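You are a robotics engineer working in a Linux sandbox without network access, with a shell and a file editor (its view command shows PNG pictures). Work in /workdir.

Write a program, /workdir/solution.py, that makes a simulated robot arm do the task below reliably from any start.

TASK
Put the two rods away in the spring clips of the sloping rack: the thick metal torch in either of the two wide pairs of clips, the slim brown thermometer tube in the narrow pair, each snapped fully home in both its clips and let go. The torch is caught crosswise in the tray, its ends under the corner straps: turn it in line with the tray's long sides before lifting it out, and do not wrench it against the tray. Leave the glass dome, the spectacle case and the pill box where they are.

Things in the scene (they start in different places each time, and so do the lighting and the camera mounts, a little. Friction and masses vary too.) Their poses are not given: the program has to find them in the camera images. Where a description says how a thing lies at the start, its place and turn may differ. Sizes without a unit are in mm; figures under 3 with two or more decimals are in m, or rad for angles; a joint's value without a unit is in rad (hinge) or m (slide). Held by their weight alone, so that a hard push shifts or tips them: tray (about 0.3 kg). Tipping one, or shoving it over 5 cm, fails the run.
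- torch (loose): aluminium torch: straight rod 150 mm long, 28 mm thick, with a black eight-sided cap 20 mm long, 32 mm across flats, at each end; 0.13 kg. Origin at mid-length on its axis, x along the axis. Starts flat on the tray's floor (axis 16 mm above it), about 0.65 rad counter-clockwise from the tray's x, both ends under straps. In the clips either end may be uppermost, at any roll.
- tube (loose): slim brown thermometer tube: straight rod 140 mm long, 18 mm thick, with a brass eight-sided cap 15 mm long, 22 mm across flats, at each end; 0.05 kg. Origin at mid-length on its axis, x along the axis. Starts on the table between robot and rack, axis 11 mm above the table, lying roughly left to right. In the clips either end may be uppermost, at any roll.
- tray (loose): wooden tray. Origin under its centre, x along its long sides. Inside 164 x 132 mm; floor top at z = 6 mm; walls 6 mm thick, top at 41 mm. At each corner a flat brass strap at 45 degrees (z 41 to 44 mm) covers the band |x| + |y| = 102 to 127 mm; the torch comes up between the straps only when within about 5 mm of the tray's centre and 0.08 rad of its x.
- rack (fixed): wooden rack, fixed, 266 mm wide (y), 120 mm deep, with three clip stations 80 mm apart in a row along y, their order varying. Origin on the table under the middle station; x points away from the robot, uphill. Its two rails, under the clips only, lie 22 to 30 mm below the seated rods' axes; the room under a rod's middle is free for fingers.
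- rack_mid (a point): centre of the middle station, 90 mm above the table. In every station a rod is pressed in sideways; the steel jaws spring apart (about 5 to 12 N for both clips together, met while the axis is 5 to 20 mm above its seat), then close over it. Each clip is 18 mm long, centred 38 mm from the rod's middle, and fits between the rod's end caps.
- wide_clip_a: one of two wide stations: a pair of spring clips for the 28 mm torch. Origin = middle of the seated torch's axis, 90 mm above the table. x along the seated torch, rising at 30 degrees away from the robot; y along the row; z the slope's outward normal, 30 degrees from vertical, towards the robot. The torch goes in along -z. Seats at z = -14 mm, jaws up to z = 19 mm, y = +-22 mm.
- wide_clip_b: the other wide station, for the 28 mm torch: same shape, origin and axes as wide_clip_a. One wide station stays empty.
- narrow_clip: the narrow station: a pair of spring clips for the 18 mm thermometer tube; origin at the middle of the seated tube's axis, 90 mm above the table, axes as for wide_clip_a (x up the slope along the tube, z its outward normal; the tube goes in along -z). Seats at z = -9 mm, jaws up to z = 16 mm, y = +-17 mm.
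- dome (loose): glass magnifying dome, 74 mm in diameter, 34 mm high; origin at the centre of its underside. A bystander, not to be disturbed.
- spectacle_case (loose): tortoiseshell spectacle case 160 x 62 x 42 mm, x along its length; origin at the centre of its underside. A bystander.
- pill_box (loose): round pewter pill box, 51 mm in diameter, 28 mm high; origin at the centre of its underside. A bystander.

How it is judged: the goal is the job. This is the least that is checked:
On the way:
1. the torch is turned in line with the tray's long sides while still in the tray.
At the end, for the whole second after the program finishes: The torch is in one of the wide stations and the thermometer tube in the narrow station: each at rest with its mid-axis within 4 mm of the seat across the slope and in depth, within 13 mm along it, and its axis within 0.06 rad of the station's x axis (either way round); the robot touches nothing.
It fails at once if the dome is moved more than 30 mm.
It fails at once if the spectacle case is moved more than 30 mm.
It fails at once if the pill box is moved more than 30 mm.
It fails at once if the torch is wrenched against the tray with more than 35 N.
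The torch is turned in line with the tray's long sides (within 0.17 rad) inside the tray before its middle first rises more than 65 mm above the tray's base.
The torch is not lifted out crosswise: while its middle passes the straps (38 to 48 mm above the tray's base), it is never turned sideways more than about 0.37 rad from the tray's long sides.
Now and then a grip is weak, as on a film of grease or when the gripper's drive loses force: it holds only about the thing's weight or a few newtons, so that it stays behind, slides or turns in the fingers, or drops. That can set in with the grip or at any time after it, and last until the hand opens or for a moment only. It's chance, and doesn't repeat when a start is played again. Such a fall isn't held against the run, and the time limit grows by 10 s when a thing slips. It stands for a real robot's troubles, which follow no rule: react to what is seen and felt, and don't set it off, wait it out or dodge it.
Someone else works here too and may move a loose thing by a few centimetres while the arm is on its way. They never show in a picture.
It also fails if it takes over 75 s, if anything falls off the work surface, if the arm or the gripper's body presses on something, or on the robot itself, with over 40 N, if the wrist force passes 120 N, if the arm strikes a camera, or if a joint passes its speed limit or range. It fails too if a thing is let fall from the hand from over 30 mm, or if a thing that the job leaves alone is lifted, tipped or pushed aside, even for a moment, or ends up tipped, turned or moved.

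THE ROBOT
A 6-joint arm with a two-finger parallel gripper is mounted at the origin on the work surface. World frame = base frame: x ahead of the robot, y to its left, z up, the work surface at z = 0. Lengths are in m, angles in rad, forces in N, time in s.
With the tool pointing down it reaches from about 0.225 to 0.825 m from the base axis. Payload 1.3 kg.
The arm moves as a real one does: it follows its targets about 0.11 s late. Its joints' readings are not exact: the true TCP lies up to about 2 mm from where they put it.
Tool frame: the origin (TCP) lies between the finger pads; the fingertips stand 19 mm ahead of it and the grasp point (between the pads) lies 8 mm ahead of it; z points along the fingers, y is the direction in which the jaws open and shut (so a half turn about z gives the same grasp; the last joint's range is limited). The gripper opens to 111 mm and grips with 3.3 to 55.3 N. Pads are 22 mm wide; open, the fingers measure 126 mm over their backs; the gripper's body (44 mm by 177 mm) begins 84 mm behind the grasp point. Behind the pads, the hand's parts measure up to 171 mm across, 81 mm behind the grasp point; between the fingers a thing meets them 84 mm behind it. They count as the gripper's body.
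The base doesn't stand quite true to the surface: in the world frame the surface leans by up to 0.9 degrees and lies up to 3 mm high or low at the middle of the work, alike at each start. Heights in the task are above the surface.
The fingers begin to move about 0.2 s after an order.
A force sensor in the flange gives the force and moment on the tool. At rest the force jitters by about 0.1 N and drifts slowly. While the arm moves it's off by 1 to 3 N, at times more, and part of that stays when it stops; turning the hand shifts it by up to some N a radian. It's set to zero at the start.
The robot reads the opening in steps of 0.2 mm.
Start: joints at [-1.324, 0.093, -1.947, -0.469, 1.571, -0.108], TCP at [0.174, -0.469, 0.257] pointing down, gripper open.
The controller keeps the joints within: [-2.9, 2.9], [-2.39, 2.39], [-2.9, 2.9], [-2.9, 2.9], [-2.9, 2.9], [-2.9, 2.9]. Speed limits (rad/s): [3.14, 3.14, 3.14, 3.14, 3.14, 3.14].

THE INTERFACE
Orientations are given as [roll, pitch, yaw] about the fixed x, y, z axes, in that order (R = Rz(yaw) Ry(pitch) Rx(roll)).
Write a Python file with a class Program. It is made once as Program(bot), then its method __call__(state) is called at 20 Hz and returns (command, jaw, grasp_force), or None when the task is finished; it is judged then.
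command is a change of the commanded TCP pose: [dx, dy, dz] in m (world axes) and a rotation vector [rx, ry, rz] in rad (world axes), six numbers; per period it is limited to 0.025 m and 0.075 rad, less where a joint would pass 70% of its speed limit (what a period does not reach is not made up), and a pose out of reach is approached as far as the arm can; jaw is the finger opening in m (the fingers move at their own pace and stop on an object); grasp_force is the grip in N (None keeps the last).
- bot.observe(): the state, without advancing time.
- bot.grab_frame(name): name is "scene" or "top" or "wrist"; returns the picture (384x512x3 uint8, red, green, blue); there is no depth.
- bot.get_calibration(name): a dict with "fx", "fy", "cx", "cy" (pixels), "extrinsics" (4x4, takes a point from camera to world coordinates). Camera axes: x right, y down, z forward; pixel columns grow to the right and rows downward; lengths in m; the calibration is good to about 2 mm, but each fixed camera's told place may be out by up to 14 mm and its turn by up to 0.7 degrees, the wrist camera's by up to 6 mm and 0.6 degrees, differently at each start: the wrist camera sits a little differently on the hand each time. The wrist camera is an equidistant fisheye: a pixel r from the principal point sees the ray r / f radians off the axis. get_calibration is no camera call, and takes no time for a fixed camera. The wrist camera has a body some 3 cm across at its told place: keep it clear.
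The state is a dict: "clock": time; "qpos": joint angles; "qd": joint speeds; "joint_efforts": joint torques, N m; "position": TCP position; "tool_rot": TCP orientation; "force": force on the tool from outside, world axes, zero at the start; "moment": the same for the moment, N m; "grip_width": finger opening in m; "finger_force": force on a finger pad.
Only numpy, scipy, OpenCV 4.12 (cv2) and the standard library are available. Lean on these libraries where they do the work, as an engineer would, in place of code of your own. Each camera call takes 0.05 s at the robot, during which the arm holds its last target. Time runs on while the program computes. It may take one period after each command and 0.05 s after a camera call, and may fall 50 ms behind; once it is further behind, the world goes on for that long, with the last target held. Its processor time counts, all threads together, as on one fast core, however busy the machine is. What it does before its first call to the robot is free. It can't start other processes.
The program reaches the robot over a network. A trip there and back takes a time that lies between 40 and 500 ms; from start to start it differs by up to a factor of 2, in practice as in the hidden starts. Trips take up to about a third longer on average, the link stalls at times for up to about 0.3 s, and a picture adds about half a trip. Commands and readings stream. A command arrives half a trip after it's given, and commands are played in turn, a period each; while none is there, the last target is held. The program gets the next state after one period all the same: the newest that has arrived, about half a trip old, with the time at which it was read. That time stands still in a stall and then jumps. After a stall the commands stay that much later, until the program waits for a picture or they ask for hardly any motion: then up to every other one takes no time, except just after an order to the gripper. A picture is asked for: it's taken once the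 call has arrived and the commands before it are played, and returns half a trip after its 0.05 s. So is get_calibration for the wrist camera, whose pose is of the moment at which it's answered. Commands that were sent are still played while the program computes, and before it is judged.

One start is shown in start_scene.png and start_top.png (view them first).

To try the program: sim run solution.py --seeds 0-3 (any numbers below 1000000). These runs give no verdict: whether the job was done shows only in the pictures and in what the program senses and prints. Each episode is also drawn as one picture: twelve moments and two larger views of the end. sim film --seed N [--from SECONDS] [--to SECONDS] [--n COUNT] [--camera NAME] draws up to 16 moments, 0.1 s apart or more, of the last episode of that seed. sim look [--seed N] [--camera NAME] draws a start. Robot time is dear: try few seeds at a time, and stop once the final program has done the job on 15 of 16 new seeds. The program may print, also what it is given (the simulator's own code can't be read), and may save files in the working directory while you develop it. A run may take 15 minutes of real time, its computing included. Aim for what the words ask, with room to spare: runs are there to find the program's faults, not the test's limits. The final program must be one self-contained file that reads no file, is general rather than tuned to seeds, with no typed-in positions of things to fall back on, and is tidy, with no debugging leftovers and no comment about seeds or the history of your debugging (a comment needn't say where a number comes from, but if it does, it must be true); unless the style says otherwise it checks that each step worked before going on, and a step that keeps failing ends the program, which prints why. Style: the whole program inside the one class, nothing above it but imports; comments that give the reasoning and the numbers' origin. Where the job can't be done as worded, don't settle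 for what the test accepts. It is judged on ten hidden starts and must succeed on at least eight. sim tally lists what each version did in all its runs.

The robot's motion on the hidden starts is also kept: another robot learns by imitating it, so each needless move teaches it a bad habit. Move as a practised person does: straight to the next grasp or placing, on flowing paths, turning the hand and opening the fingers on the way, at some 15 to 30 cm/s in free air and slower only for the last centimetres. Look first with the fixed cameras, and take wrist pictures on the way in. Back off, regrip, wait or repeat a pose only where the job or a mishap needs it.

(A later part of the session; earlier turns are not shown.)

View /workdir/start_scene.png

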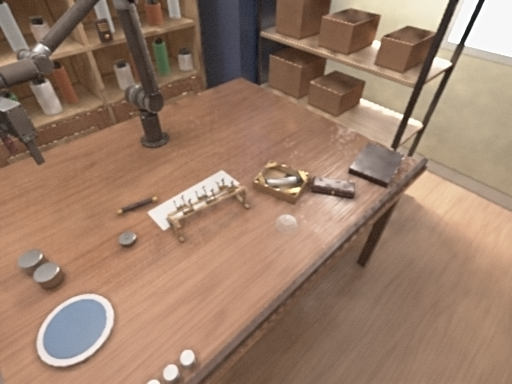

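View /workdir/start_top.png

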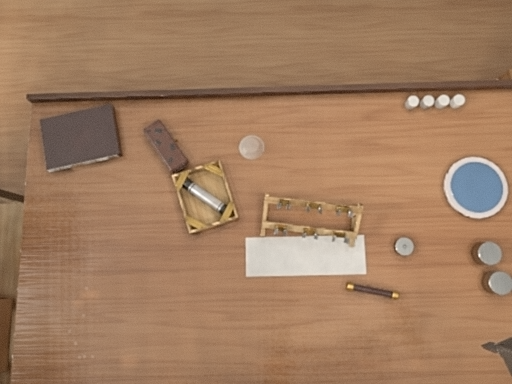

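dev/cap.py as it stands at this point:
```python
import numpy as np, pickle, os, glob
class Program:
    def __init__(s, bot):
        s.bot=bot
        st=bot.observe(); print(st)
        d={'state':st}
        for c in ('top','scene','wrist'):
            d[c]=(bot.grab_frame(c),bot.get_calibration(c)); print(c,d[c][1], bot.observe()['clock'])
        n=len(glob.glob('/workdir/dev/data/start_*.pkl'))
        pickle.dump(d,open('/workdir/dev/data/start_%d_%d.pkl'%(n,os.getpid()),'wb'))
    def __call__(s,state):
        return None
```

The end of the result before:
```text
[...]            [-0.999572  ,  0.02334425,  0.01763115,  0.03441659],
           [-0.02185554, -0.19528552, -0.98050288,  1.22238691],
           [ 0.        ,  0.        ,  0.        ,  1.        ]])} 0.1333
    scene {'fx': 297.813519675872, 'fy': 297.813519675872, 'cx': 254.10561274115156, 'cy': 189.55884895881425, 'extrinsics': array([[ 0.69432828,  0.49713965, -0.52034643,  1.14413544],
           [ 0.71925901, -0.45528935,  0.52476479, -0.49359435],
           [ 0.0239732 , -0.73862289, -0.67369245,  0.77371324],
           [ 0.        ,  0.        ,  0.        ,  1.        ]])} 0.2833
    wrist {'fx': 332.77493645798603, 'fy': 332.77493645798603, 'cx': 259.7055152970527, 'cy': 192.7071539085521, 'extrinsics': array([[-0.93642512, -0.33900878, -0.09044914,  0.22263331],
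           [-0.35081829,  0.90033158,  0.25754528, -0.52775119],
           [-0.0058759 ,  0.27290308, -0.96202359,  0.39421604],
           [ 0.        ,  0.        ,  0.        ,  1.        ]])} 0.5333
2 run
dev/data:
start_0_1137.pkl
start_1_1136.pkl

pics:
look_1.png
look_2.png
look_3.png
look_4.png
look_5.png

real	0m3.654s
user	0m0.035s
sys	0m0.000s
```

```bash
cd /workdir; sed -i 's/st=bot.observe(); print(st)/st=bot.observe()/; s/; print(c,d\[c\]\[1\], bot.observe()\[.clock.\])//' dev/cap.py
mv dev/data/start_0_*.pkl dev/data/a.tmp; mv dev/data/start_1_*.pkl dev/data/b.tmp
python3 - <<'E'
import pickle,os
for f in 'ab':
    d=pickle.load(open(f'dev/data/{f}.tmp','rb'))
    s=0 if abs(d['top'][1]['extrinsics'][0,3]-0.4006)<1e-3 else 1
    os.rename(f'dev/data/{f}.tmp',f'dev/data/s{s}.pkl')
E
for s in 2 3 4 5 6 7 8 9 10 11; do sim run dev/cap.py --seeds $s >/dev/null; mv dev/data/start_*.pkl dev/data/s$s.pkl; done; ls dev/data
python3 - <<'E'
import pickle,cv2,numpy as np
ims=[pickle.load(open(f'dev/data/s{s}.pkl','rb'))['top'][0][:,:,::-1] for s in range(12)]
cv2.imwrite('dev/m.png',np.vstack([np.hstack(ims[i*3:i*3+3]) for i in range(4)]))
E
```

View /workdir/dev/m.png

```text
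s0.pkl
s1.pkl
s10.pkl
s11.pkl
s2.pkl
s3.pkl
s4.pkl
s5.pkl
s6.pkl
s7.pkl
s8.pkl
s9.pkl
```

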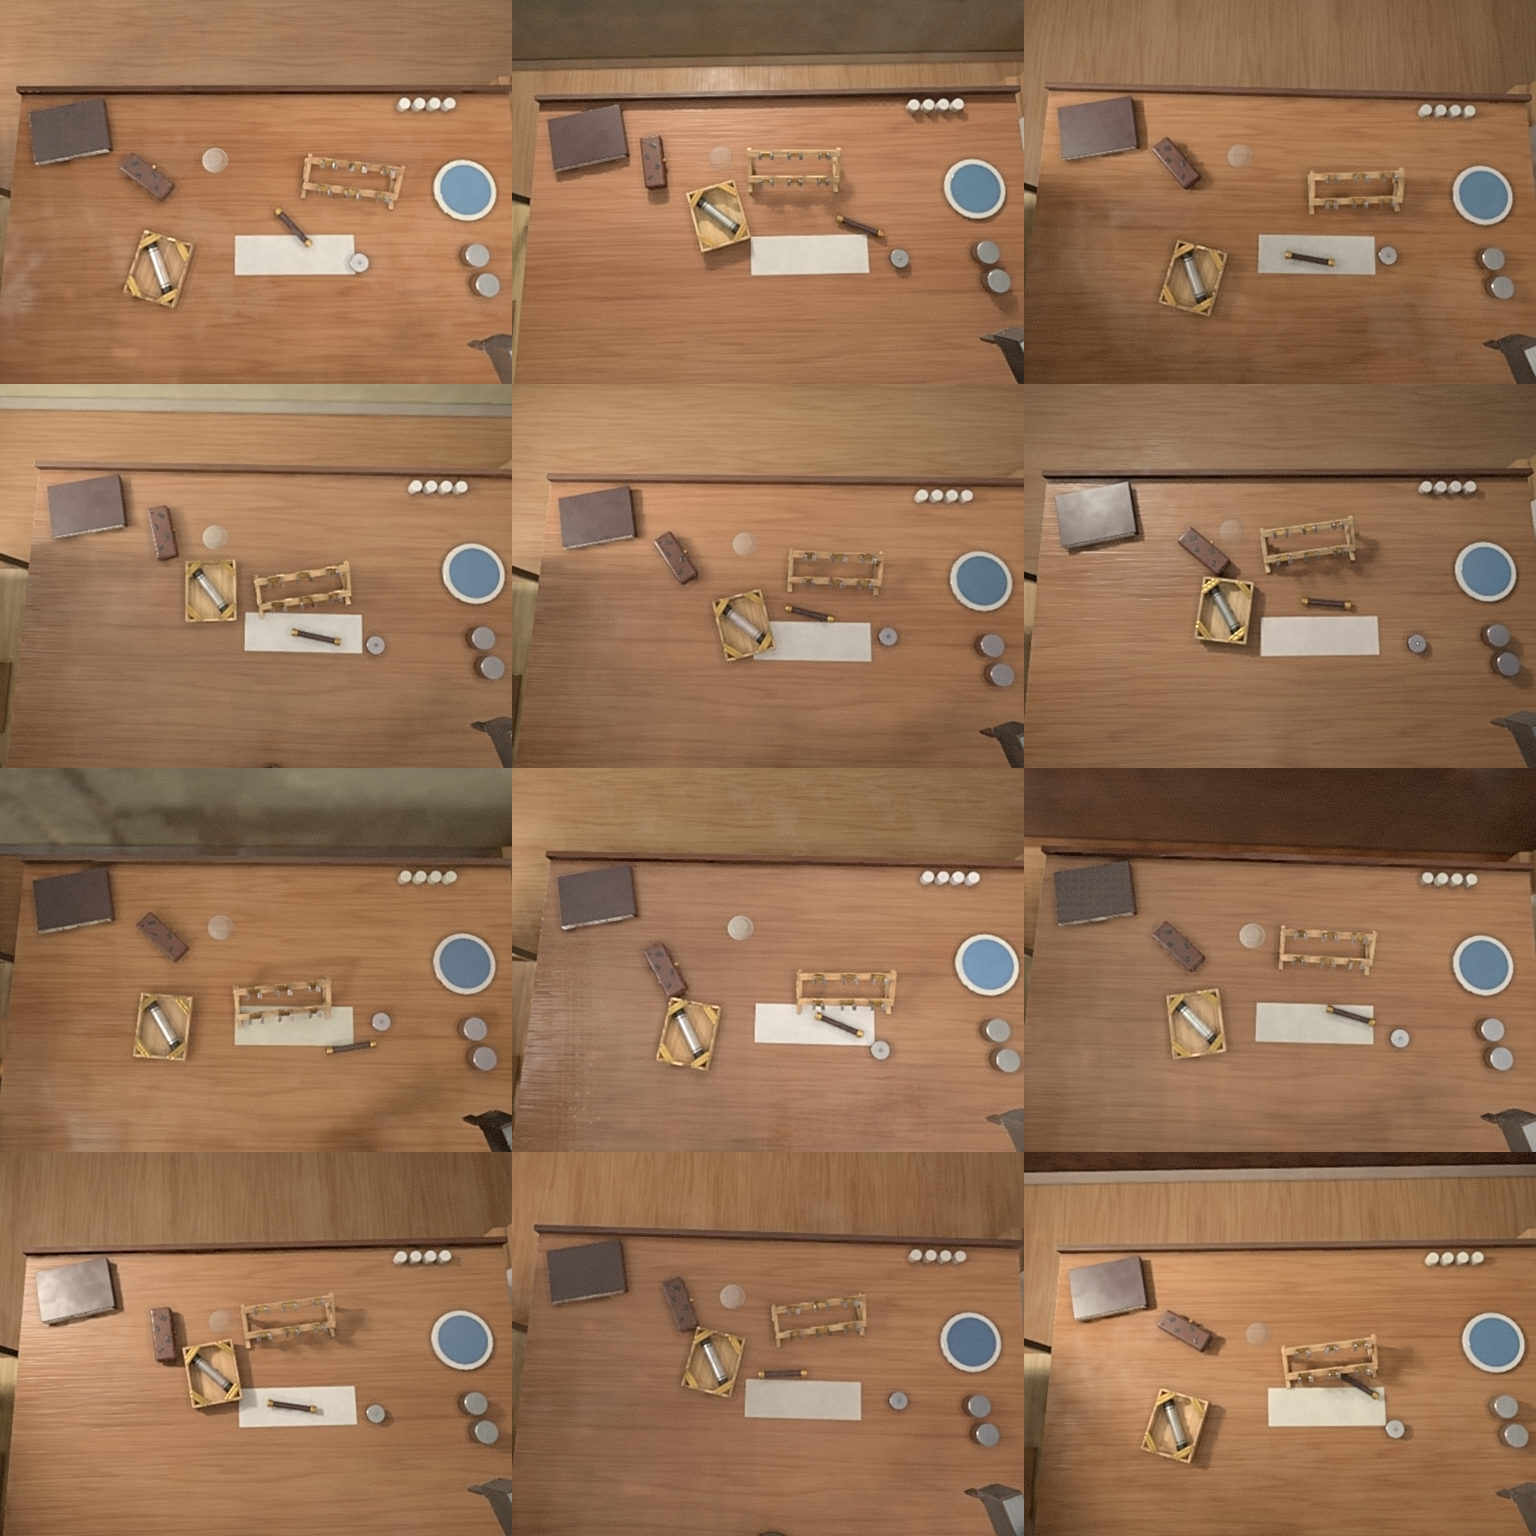

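```bash
cd /workdir; python3 - <<'E'
import pickle,cv2,numpy as np
ims=[pickle.load(open(f'dev/data/s{s}.pkl','rb'))['top'][0][:,:,::-1] for s in (0,5,7,11)]
ims=[cv2.resize(i[130:320,110:420],None,fx=3,fy=3,interpolation=cv2.INTER_CUBIC) for i in ims]
cv2.imwrite('dev/m.png',np.vstack([np.hstack(ims[i*2:i*2+2]) for i in range(2)]))
ims=[pickle.load(open(f'dev/data/s{s}.pkl','rb'))['scene'][0][:,:,::-1] for s in (0,5,7,11)]
ims=[cv2.resize(i[110:300,80:390],None,fx=3,fy=3,interpolation=cv2.INTER_CUBIC) for i in ims]
cv2.imwrite('dev/m2.png',np.vstack([np.hstack(ims[i*2:i*2+2]) for i in range(2)]))
from scipy.spatial.transform import Rotation as R
np.set_printoptions(precision=4,suppress=True)
for s in range(12):
    d=pickle.load(open(f'dev/data/s{s}.pkl','rb'))
    st=d['state'];T=np.eye(4);T[:3,:3]=R.from_euler('xyz',st['tool_rot']).as_matrix();T[:3,3]=st['position']
    X=np.linalg.inv(T)@d['wrist'][1]['extrinsics']
    print(X[:3,3],R.from_matrix(X[:3,:3]).as_euler('xyz',degrees=True),d['wrist'][1]['fx'])
print(X)
E
```

View /workdir/dev/m.png

View /workdir/dev/m2.png

```text
[ 0.0709 -0.0228 -0.1461] [-14.5522   0.1064  90.0283] 332.77493645798603
[ 0.0709 -0.0228 -0.146 ] [-14.5546   0.1117  90.0295] 332.77493645798603
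[ 0.0709 -0.0228 -0.1462] [-14.531    0.1122  90.0308] 332.77493645798603
[ 0.0709 -0.0228 -0.1461] [-14.5464   0.1114  90.0267] 332.77493645798603
[ 0.0709 -0.0228 -0.146 ] [-14.5543   0.108   90.0276] 332.77493645798603
[ 0.071  -0.0228 -0.1463] [-14.5259   0.1148  90.0323] 332.77493645798603
[ 0.071  -0.0228 -0.1461] [-14.5406   0.1115  90.0281] 332.77493645798603
[ 0.0709 -0.0229 -0.146 ] [-14.5575   0.1062  90.0272] 332.77493645798603
[ 0.071  -0.0228 -0.1463] [-14.5107   0.1173  90.0273] 332.77493645798603
[ 0.071  -0.0228 -0.1462] [-14.5242   0.1125  90.0299] 332.77493645798603
[ 0.0709 -0.0228 -0.1461] [-14.5475   0.1079  90.0279] 332.77493645798603
[ 0.071  -0.0228 -0.1461] [-14.5487   0.1136  90.0304] 332.77493645798603
[[-0.0005 -0.9679 -0.2512  0.071 ]
 [ 1.     -0.001   0.0018 -0.0228]
 [-0.002  -0.2512  0.9679 -0.1461]
 [ 0.      0.      0.      1.    ]]
```

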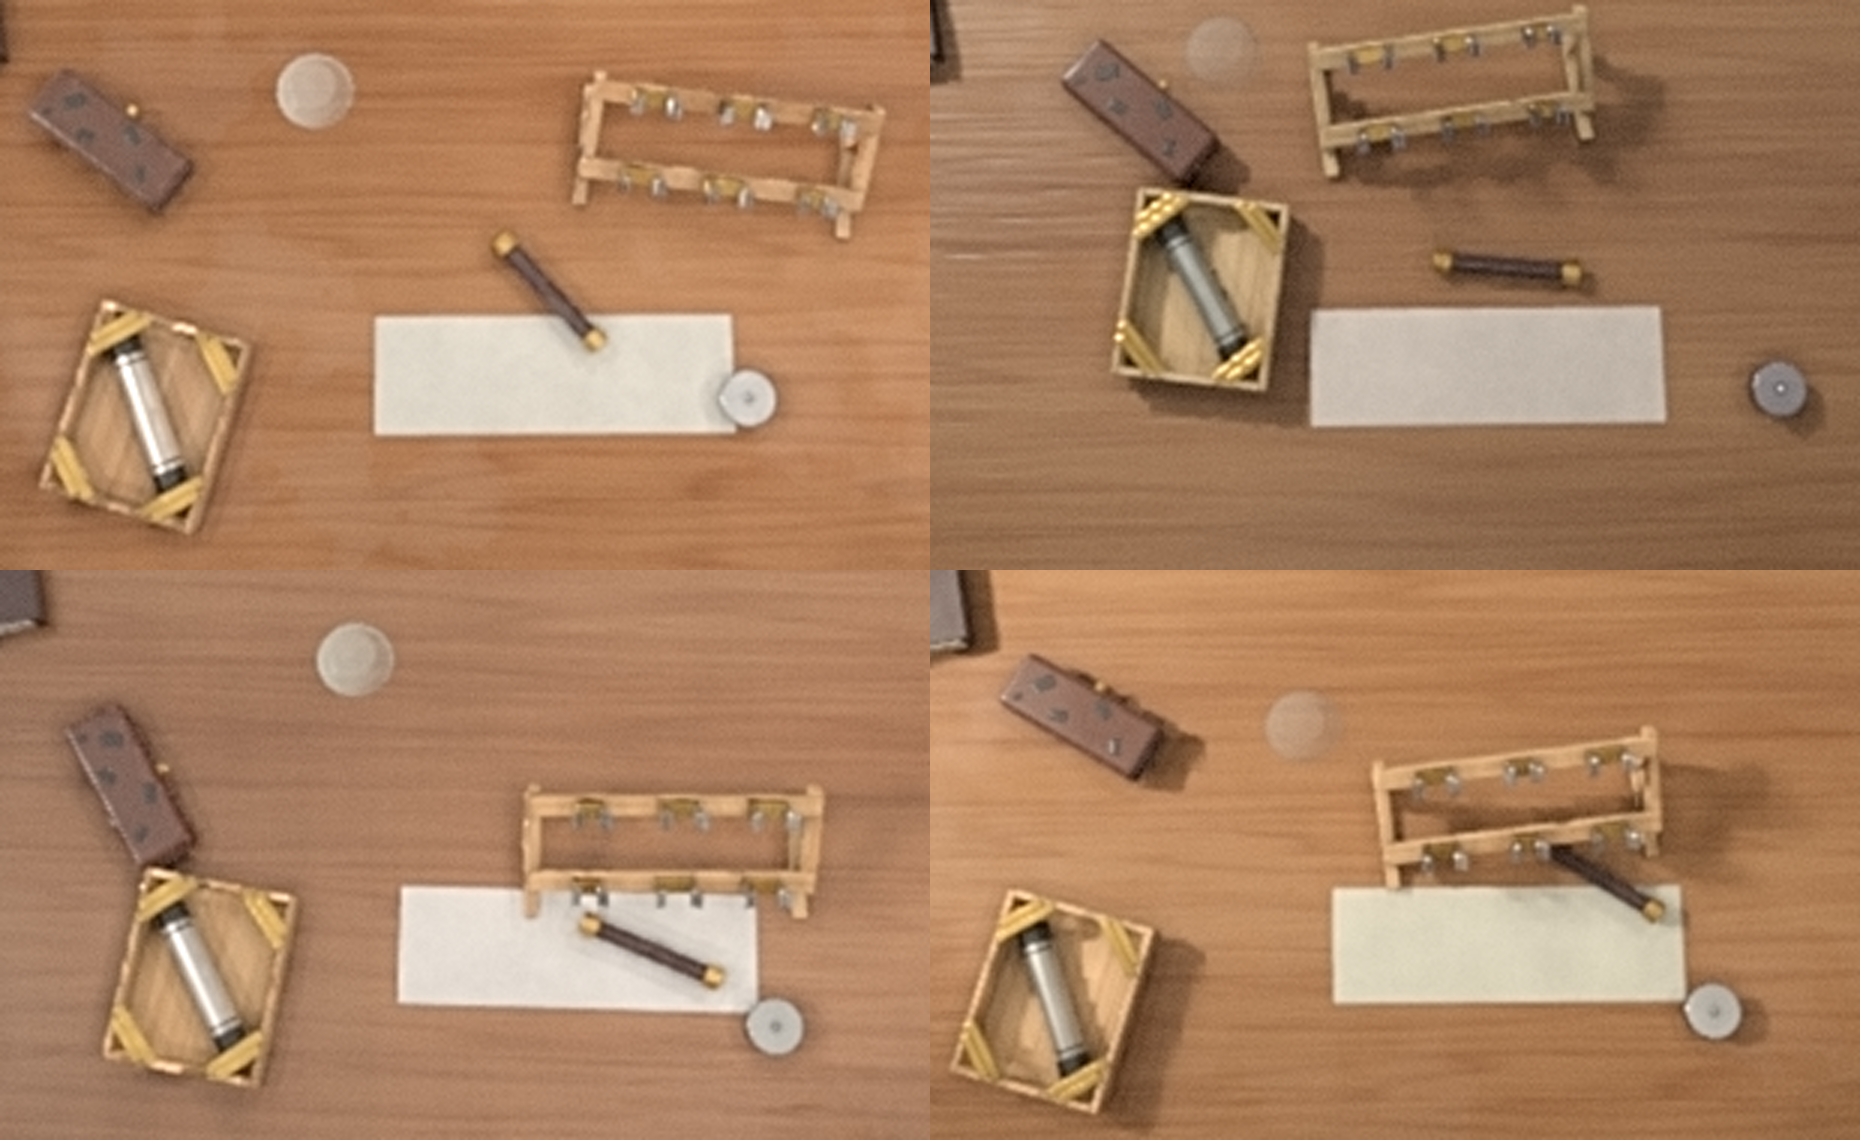

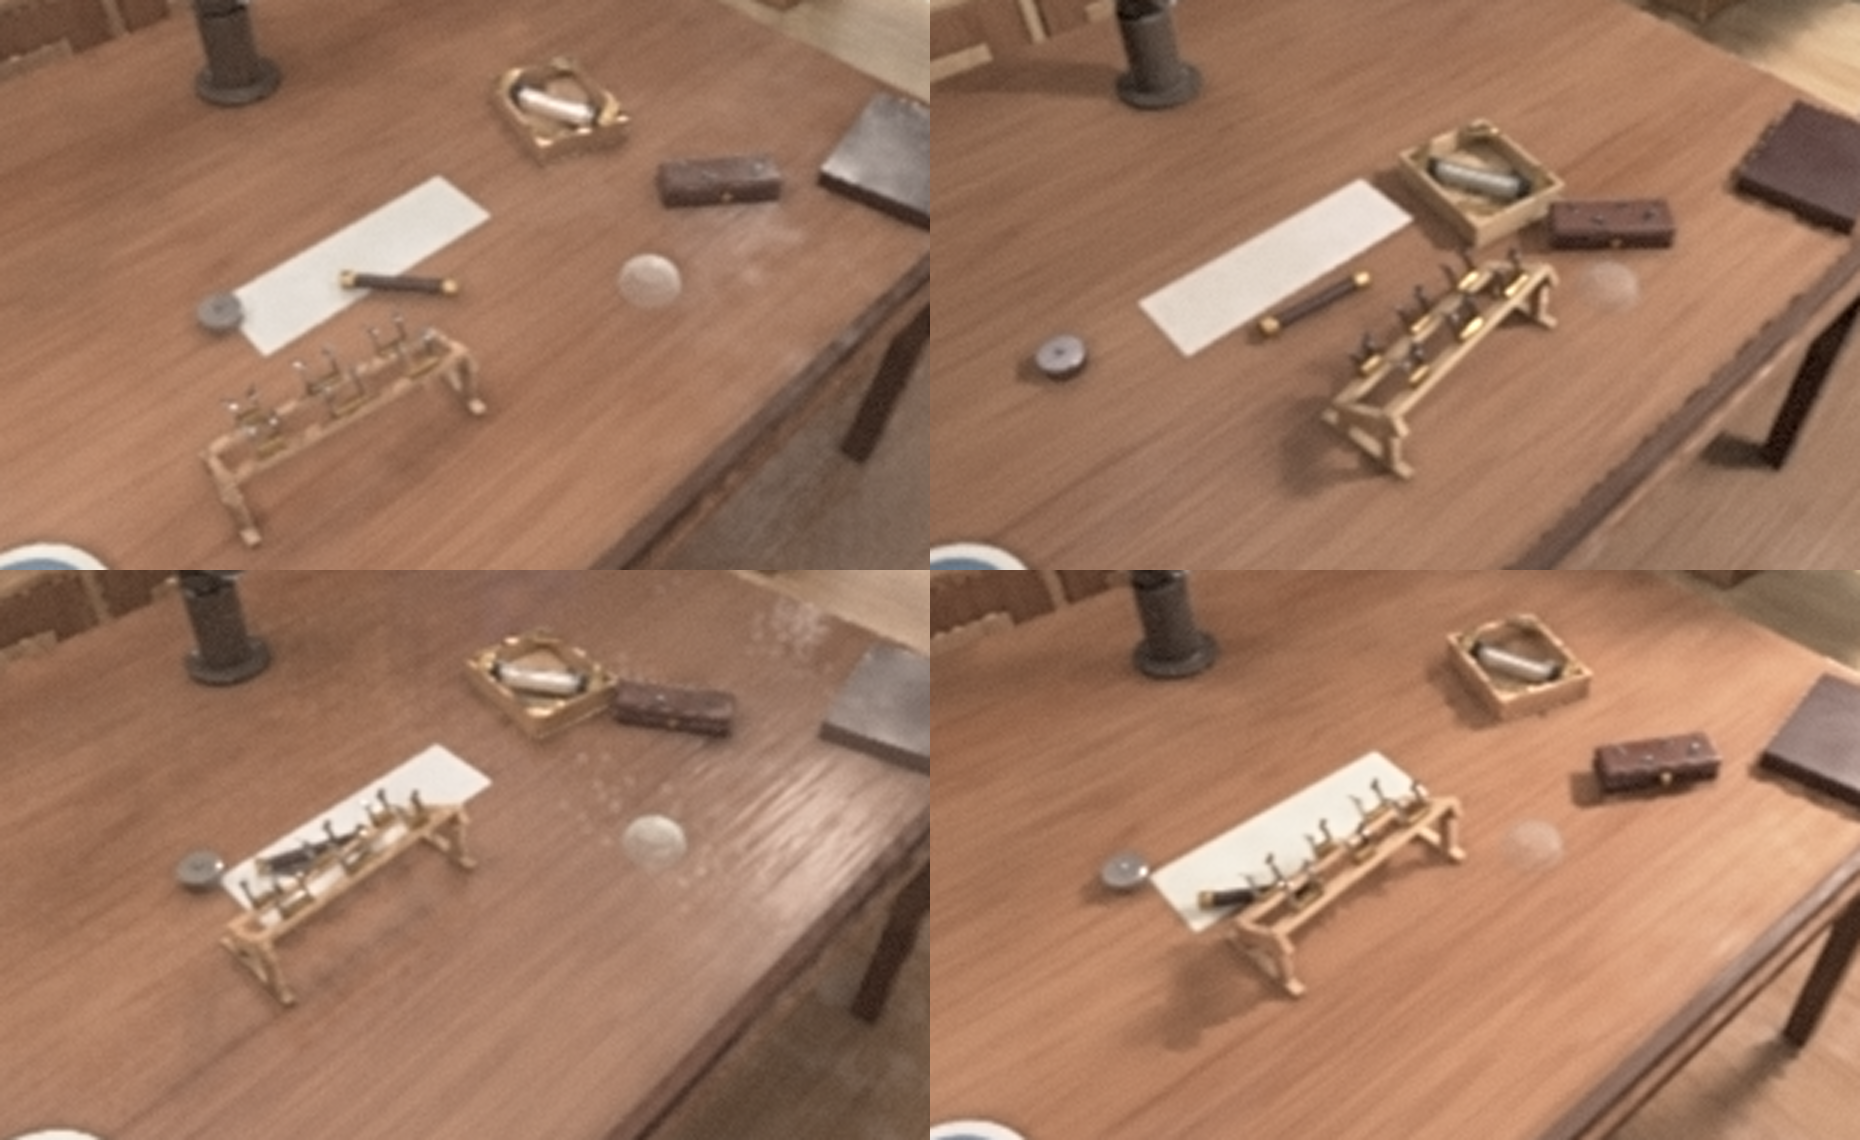

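```bash
cd /workdir; cat > dev/util.py <<'E'
import numpy as np,pickle,cv2
from scipy.spatial.transform import Rotation as R
np.set_printoptions(precision=4,suppress=True,linewidth=160)
def L(s): return pickle.load(open(f'/workdir/dev/data/{s}.pkl','rb'))
def back(cal,u,v,z):
    E=cal['extrinsics'];d=E[:3,:3]@np.array([(u-cal['cx'])/cal['fx'],(v-cal['cy'])/cal['fy'],1]);return E[:3,3]+d*(z-E[2,3])/d[2]
def pose(st):
    T=np.eye(4);T[:3,:3]=R.from_euler('xyz',st['tool_rot']).as_matrix();T[:3,3]=st['position'];return T
E
cd dev; python3 - <<'E'
from util import *
c=L('s0')['top'][1]
print('tray',back(c,159,268,.03),'tube',back(c,293,227,.011),back(c,278,211,.011),'rack',back(c,353,180,.07))
ims=[L(f's{s}')['wrist'][0][:,:,::-1] for s in range(12)]
cv2.imwrite('m.png',np.vstack([np.hstack(ims[i*3:i*3+3]) for i in range(4)]))
E
```

View /workdir/dev/m.png

```text
tray [0.4084 0.3031 0.03  ] tube [ 0.5195 -0.0751  0.011 ] [ 0.5665 -0.0331  0.011 ] rack [ 0.6424 -0.2415  0.07  ]
```

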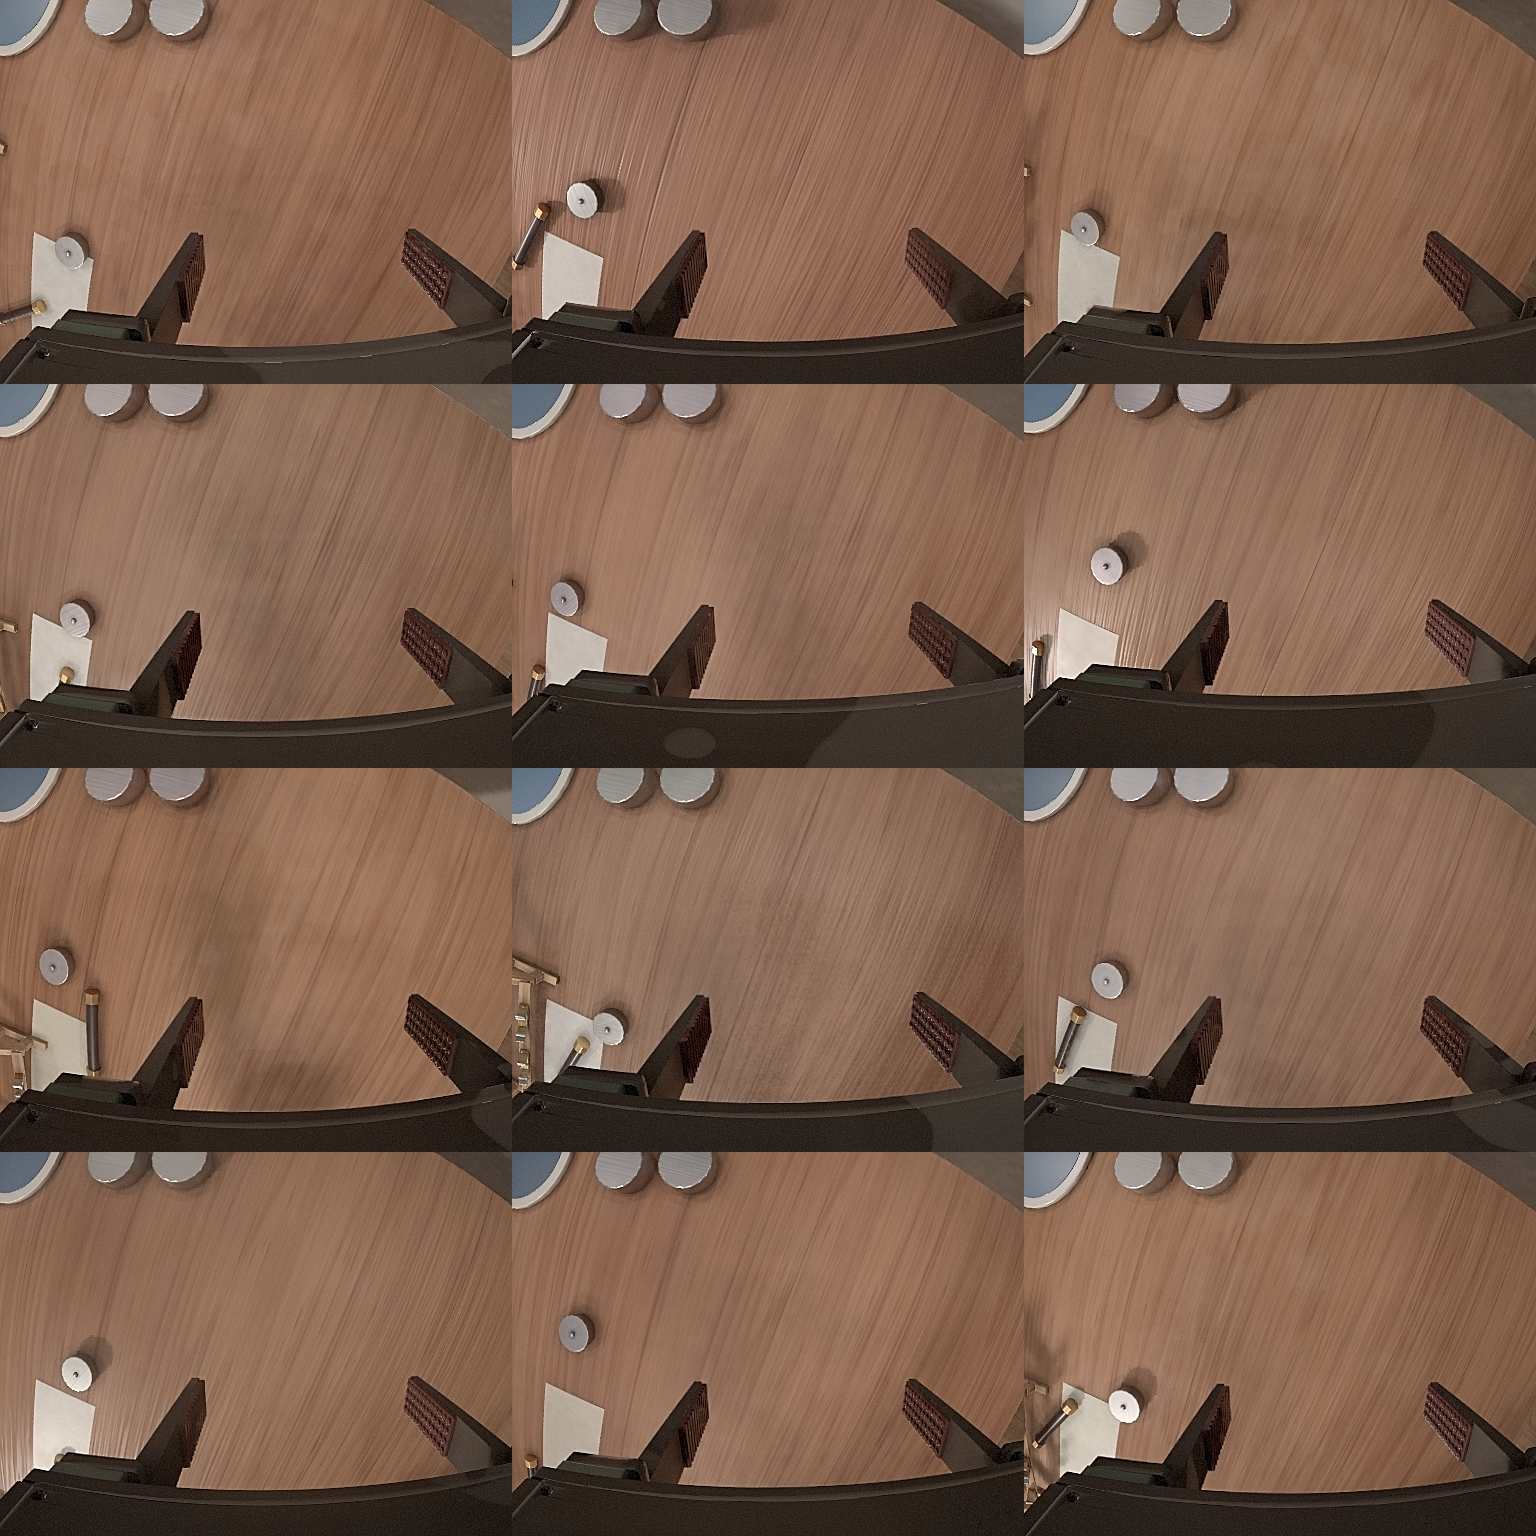

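```bash
cd /workdir; cat > dev/ex1.py <<'E'
import numpy as np, pickle
from scipy.spatial.transform import Rotation as R
def rot(yaw,tilt=0,side=0): return R.from_euler('z',yaw)*R.from_euler('y',-tilt)*R.from_euler('x',np.pi+side)
class Program:
    def __init__(s, bot):
        s.bot=bot; s.st=bot.observe(); s.p=s.st['position'].copy(); s.r=R.from_euler('xyz',s.st['tool_rot'])
        s.jaw=0.111; s.log=[]; s.pics=[]; s.g=s.run()
    def __call__(s,state):
        s.st=state
        try: p,r=next(s.g)
        except StopIteration:
            pickle.dump({'log':s.log,'pics':s.pics},open('/workdir/dev/data/ex1.pkl','wb')); return None
        c=np.r_[p-s.p,(r*s.r.inv()).as_rotvec()]; s.p,s.r=p,r
        s.log.append((state,p,r.as_rotvec(),s.jaw))
        return c,s.jaw,20
    def go(s,p,r):
        p0,r0=s.p,s.r; w=(r*r0.inv()).as_rotvec(); p=np.array(p)
        n=int(max(np.linalg.norm(p-p0)/.3,np.linalg.norm(w)/1.1,.3)*1.57*20)+1
        for i in range(1,n+1):
            u=.5-.5*np.cos(np.pi*i/n); yield p0+u*(p-p0),R.from_rotvec(u*w)*r0
    def hold(s,n):
        for i in range(n): yield s.p,s.r
    def pic(s,n=8):
        yield from s.hold(n)
        im=s.bot.grab_frame('wrist'); st=s.bot.observe(); s.pics.append((im,st,len(s.log)))
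    def run(s):
        yield from s.pic(10)
        s.cal=s.bot.get_calibration('wrist'); print(s.cal['extrinsics'],s.bot.observe())
        for p,r in [((.45,-.1,.15),rot(-.8)),((.52,-.075,.09),rot(.73)),((.52,-.075,.14),rot(-1.6)),((.52,-.075,.14),rot(-2.4)),
            ((.58,-.24,.19),rot(-1.7)),((.64,-.24,.19),rot(-.9)),((.64,-.24,.19),rot(-.1)),
            ((.60,-.32,.16),rot(-.1,.52)),((.60,-.24,.16),rot(-.1,.52)),((.61,-.16,.16),rot(-.1,.52)),
            ((.53,-.24,.14),rot(-.1,.9)),((.60,-.14,.18),rot(-.1,.3,-.5)),((.60,-.34,.18),rot(-.1,.3,.5)),((.60,-.24,.19),rot(1.4)),((.55,-.24,.17),rot(1.4,0,.5)),
            ((.41,.05,.17),rot(0)),((.41,.30,.15),rot(-.3)),((.41,.30,.09),rot(.35)),((.41,.30,.12),rot(1.4)),((.38,.30,.12),rot(.35,.45))]:
            yield from s.go(p,r); yield from s.pic()
        for j in (.08,.05,.028,.0):
            s.jaw=j; yield from s.pic(16)
E
time sim run dev/ex1.py --seeds 0; cd dev; python3 - <<'E'
from util import *
d=L('ex1')
ims=[p[0][:,:,::-1] for p in d['pics']][1:]
for k in range(2): cv2.imwrite(f'm{k}.png',np.vstack([np.hstack(ims[k*12+i*3:k*12+i*3+3]) for i in range(4)]))
for im,st,i in d['pics']:
    _,p,r,j=d['log'][i-1]
    print(round(st['clock'],2),p,(st['position']-p)*1e3,(R.from_euler('xyz',st['tool_rot'])*R.from_rotvec(r).inv()).as_rotvec(),st['force'],st['grip_width'])
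E
```

```text
seed 0: ran (46.71 s, 0.05 s of it while the program computed)
  peaks (forces smoothed over 0.04 s; joint_speed as a share of its limit): {'wrist_N': 2.61, 'joint_speed': 0.59}
  printed:
    [[-0.93641803 -0.33907036 -0.09029154  0.22264857]
     [-0.35083796  0.90048347  0.25698686 -0.5277737 ]
     [-0.00583059  0.27232483 -0.96218771  0.39447157]
     [ 0.          0.          0.          1.        ]] {'clock': 0.775, 'qpos': array([-1.3193227 ,  0.10427735, -1.94764152, -0.45890565,  1.57655228,
           -0.10759762]), 'qd': array([-2.46688849e-04,  2.55356540e-03, -6.35610295e-03,  7.40247146e-03,
            1.99277488e-03, -6.79841924e-05]), 'joint_efforts': array([-1.17608839e-01, -1.06487592e+01,  1.20702636e+01, -1.85402590e+00,
            5.48419289e-03,  3.62403708e-03]), 'position': array([ 0.17641516, -0.46612761,  0.24999632]), 'tool_rot': array([-3.13348379,  0.02147027, -1.21170197]), 'force': array([-0.20009304, -0.02143778,  0.02060458]), 'moment': array([-0.0038878 , -0.00713452, -0.00103854]), 'finger_force': 0.0, 'grip_width': 0.1111}
seed 0 drawn, picture: /workdir/pics/film_13_0.png
1 run
0.67 [ 0.1763 -0.4659  0.2496] [ 0.1325 -0.1225  0.1666] [-0.0002 -0.0004 -0.    ] [-0.1584  0.0715 -0.0784] 0.1111
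3.85 [ 0.45 -0.1   0.15] [-2.5523 -2.5621  7.7914] [-0.0213 -0.0099 -0.0035] [-3.3297 -0.0507 -0.3068] 0.1111
6.67 [ 0.52  -0.075  0.09 ] [-2.4994 -2.987   7.8167] [ 0.009  -0.0218 -0.0028] [-8.2151 -8.3445 -0.2831] 0.1111
10.63 [ 0.52  -0.075  0.14 ] [-2.5798 -2.8944  7.7915] [-0.0221  0.0084 -0.0056] [ 2.6759 -1.0653 -0.263 ] 0.1111
12.39 [ 0.52  -0.075  0.14 ] [-2.486  -2.622   8.3491] [-0.0098  0.0209 -0.0035] [ 5.527  -5.2968 -0.338 ] 0.1111
14.02 [ 0.58 -0.24  0.19] [-2.6531 -2.9204  8.1316] [-0.0199  0.0096 -0.0023] [ 2.7528 -1.1963  0.0297] 0.1111
15.79 [ 0.64 -0.24  0.19] [-2.6378 -3.036   7.7034] [-0.0223 -0.0076 -0.0044] [-2.2802  0.0992 -0.5329] 0.1111
17.56 [ 0.64 -0.24  0.19] [-2.2717 -2.857   6.4814] [-0.0092 -0.0196 -0.0039] [-7.2089 -2.9889 -0.6932] 0.1111
18.93 [ 0.6  -0.32  0.16] [-1.6044 -1.3572  8.6192] [-0.0091 -0.0218 -0.0051] [-5.1978 -2.9634 -3.1161] 0.1111
20.05 [ 0.6  -0.24  0.16] [-2.1123 -1.9194  7.6272] [-0.0076 -0.0211 -0.006 ] [-5.7522 -2.76   -3.3253] 0.1111
21.17 [ 0.61 -0.16  0.16] [-2.7615 -3.7482  7.9506] [-0.0074 -0.0218 -0.0092] [-5.855  -2.8516 -2.9568] 0.1111
22.43 [ 0.53 -0.24  0.14] [-1.2841 -0.5307  8.8985] [-0.0044 -0.024  -0.0039] [-3.5551 -2.5407 -4.3785] 0.1111
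24.2 [ 0.6  -0.14  0.18] [-3.0184 -2.8873  6.4635] [-0.0089 -0.0189  0.0047] [-5.8015 -3.6947 -3.6031] 0.1111
26.27 [ 0.6  -0.34  0.18] [-2.2681 -1.9531  8.0515] [-0.0076 -0.0156 -0.0137] [-7.2166 -2.772  -0.4602] 0.110898
29.1 [ 0.6  -0.24  0.19] [-2.4653 -3.191   7.9516] [ 0.021  -0.0116 -0.005 ] [ -6.074  -12.3477  -0.1106] 0.1111
30.55 [ 0.55 -0.24  0.17] [-2.5754 -2.6324  7.9659] [ 0.0169 -0.0115 -0.0149] [ -5.7561 -12.438    1.7039] 0.110898
33.33 [0.41 0.05 0.17] [-2.4608 -2.9454  7.8749] [-0.0077 -0.0222 -0.006 ] [-7.0556 -3.18   -0.0179] 0.1111
35.29 [0.41 0.3  0.15] [-2.83   -2.9354  7.8331] [-0.0141 -0.0192 -0.0039] [-6.249  -1.6139 -0.2766] 0.1111
36.85 [0.41 0.3  0.09] [-2.3045 -2.6523  8.1168] [ 0.0004 -0.0243 -0.0016] [-8.3388 -5.3632  0.2425] 0.1111
38.97 [0.41 0.3  0.12] [-2.8044 -3.1299  7.3731] [ 0.0203 -0.0108 -0.0039] [ -5.7913 -11.9064  -0.5057] 0.1111
41.24 [0.38 0.3  0.12] [-2.333  -2.8188  8.2095] [ 0.0043 -0.0231 -0.009 ] [-6.8428 -4.9864 -2.6193] 0.1111
42.26 [0.38 0.3  0.12] [-2.6358 -2.8587  7.8249] [ 0.0029 -0.0227 -0.007 ] [-6.9791 -4.8483 -2.704 ] 0.07999200000000001
43.27 [0.38 0.3  0.12] [-2.6355 -2.8626  7.8327] [ 0.0028 -0.0228 -0.007 ] [-6.9311 -5.0934 -2.6511] 0.050096
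44.29 [0.38 0.3  0.12] [-2.633  -2.8406  7.8361] [ 0.0029 -0.0228 -0.007 ] [-6.9221 -4.9489 -2.5959] 0.028078000000000002
45.31 [0.38 0.3  0.12] [-2.6502 -2.8638  7.8285] [ 0.0028 -0.0228 -0.007 ] [-7.1787 -4.9144 -2.8028] 0.000404

real	0m41.291s
user	0m0.040s
sys	0m0.004s
```

View /workdir/dev/m0.png

View /workdir/dev/m1.png

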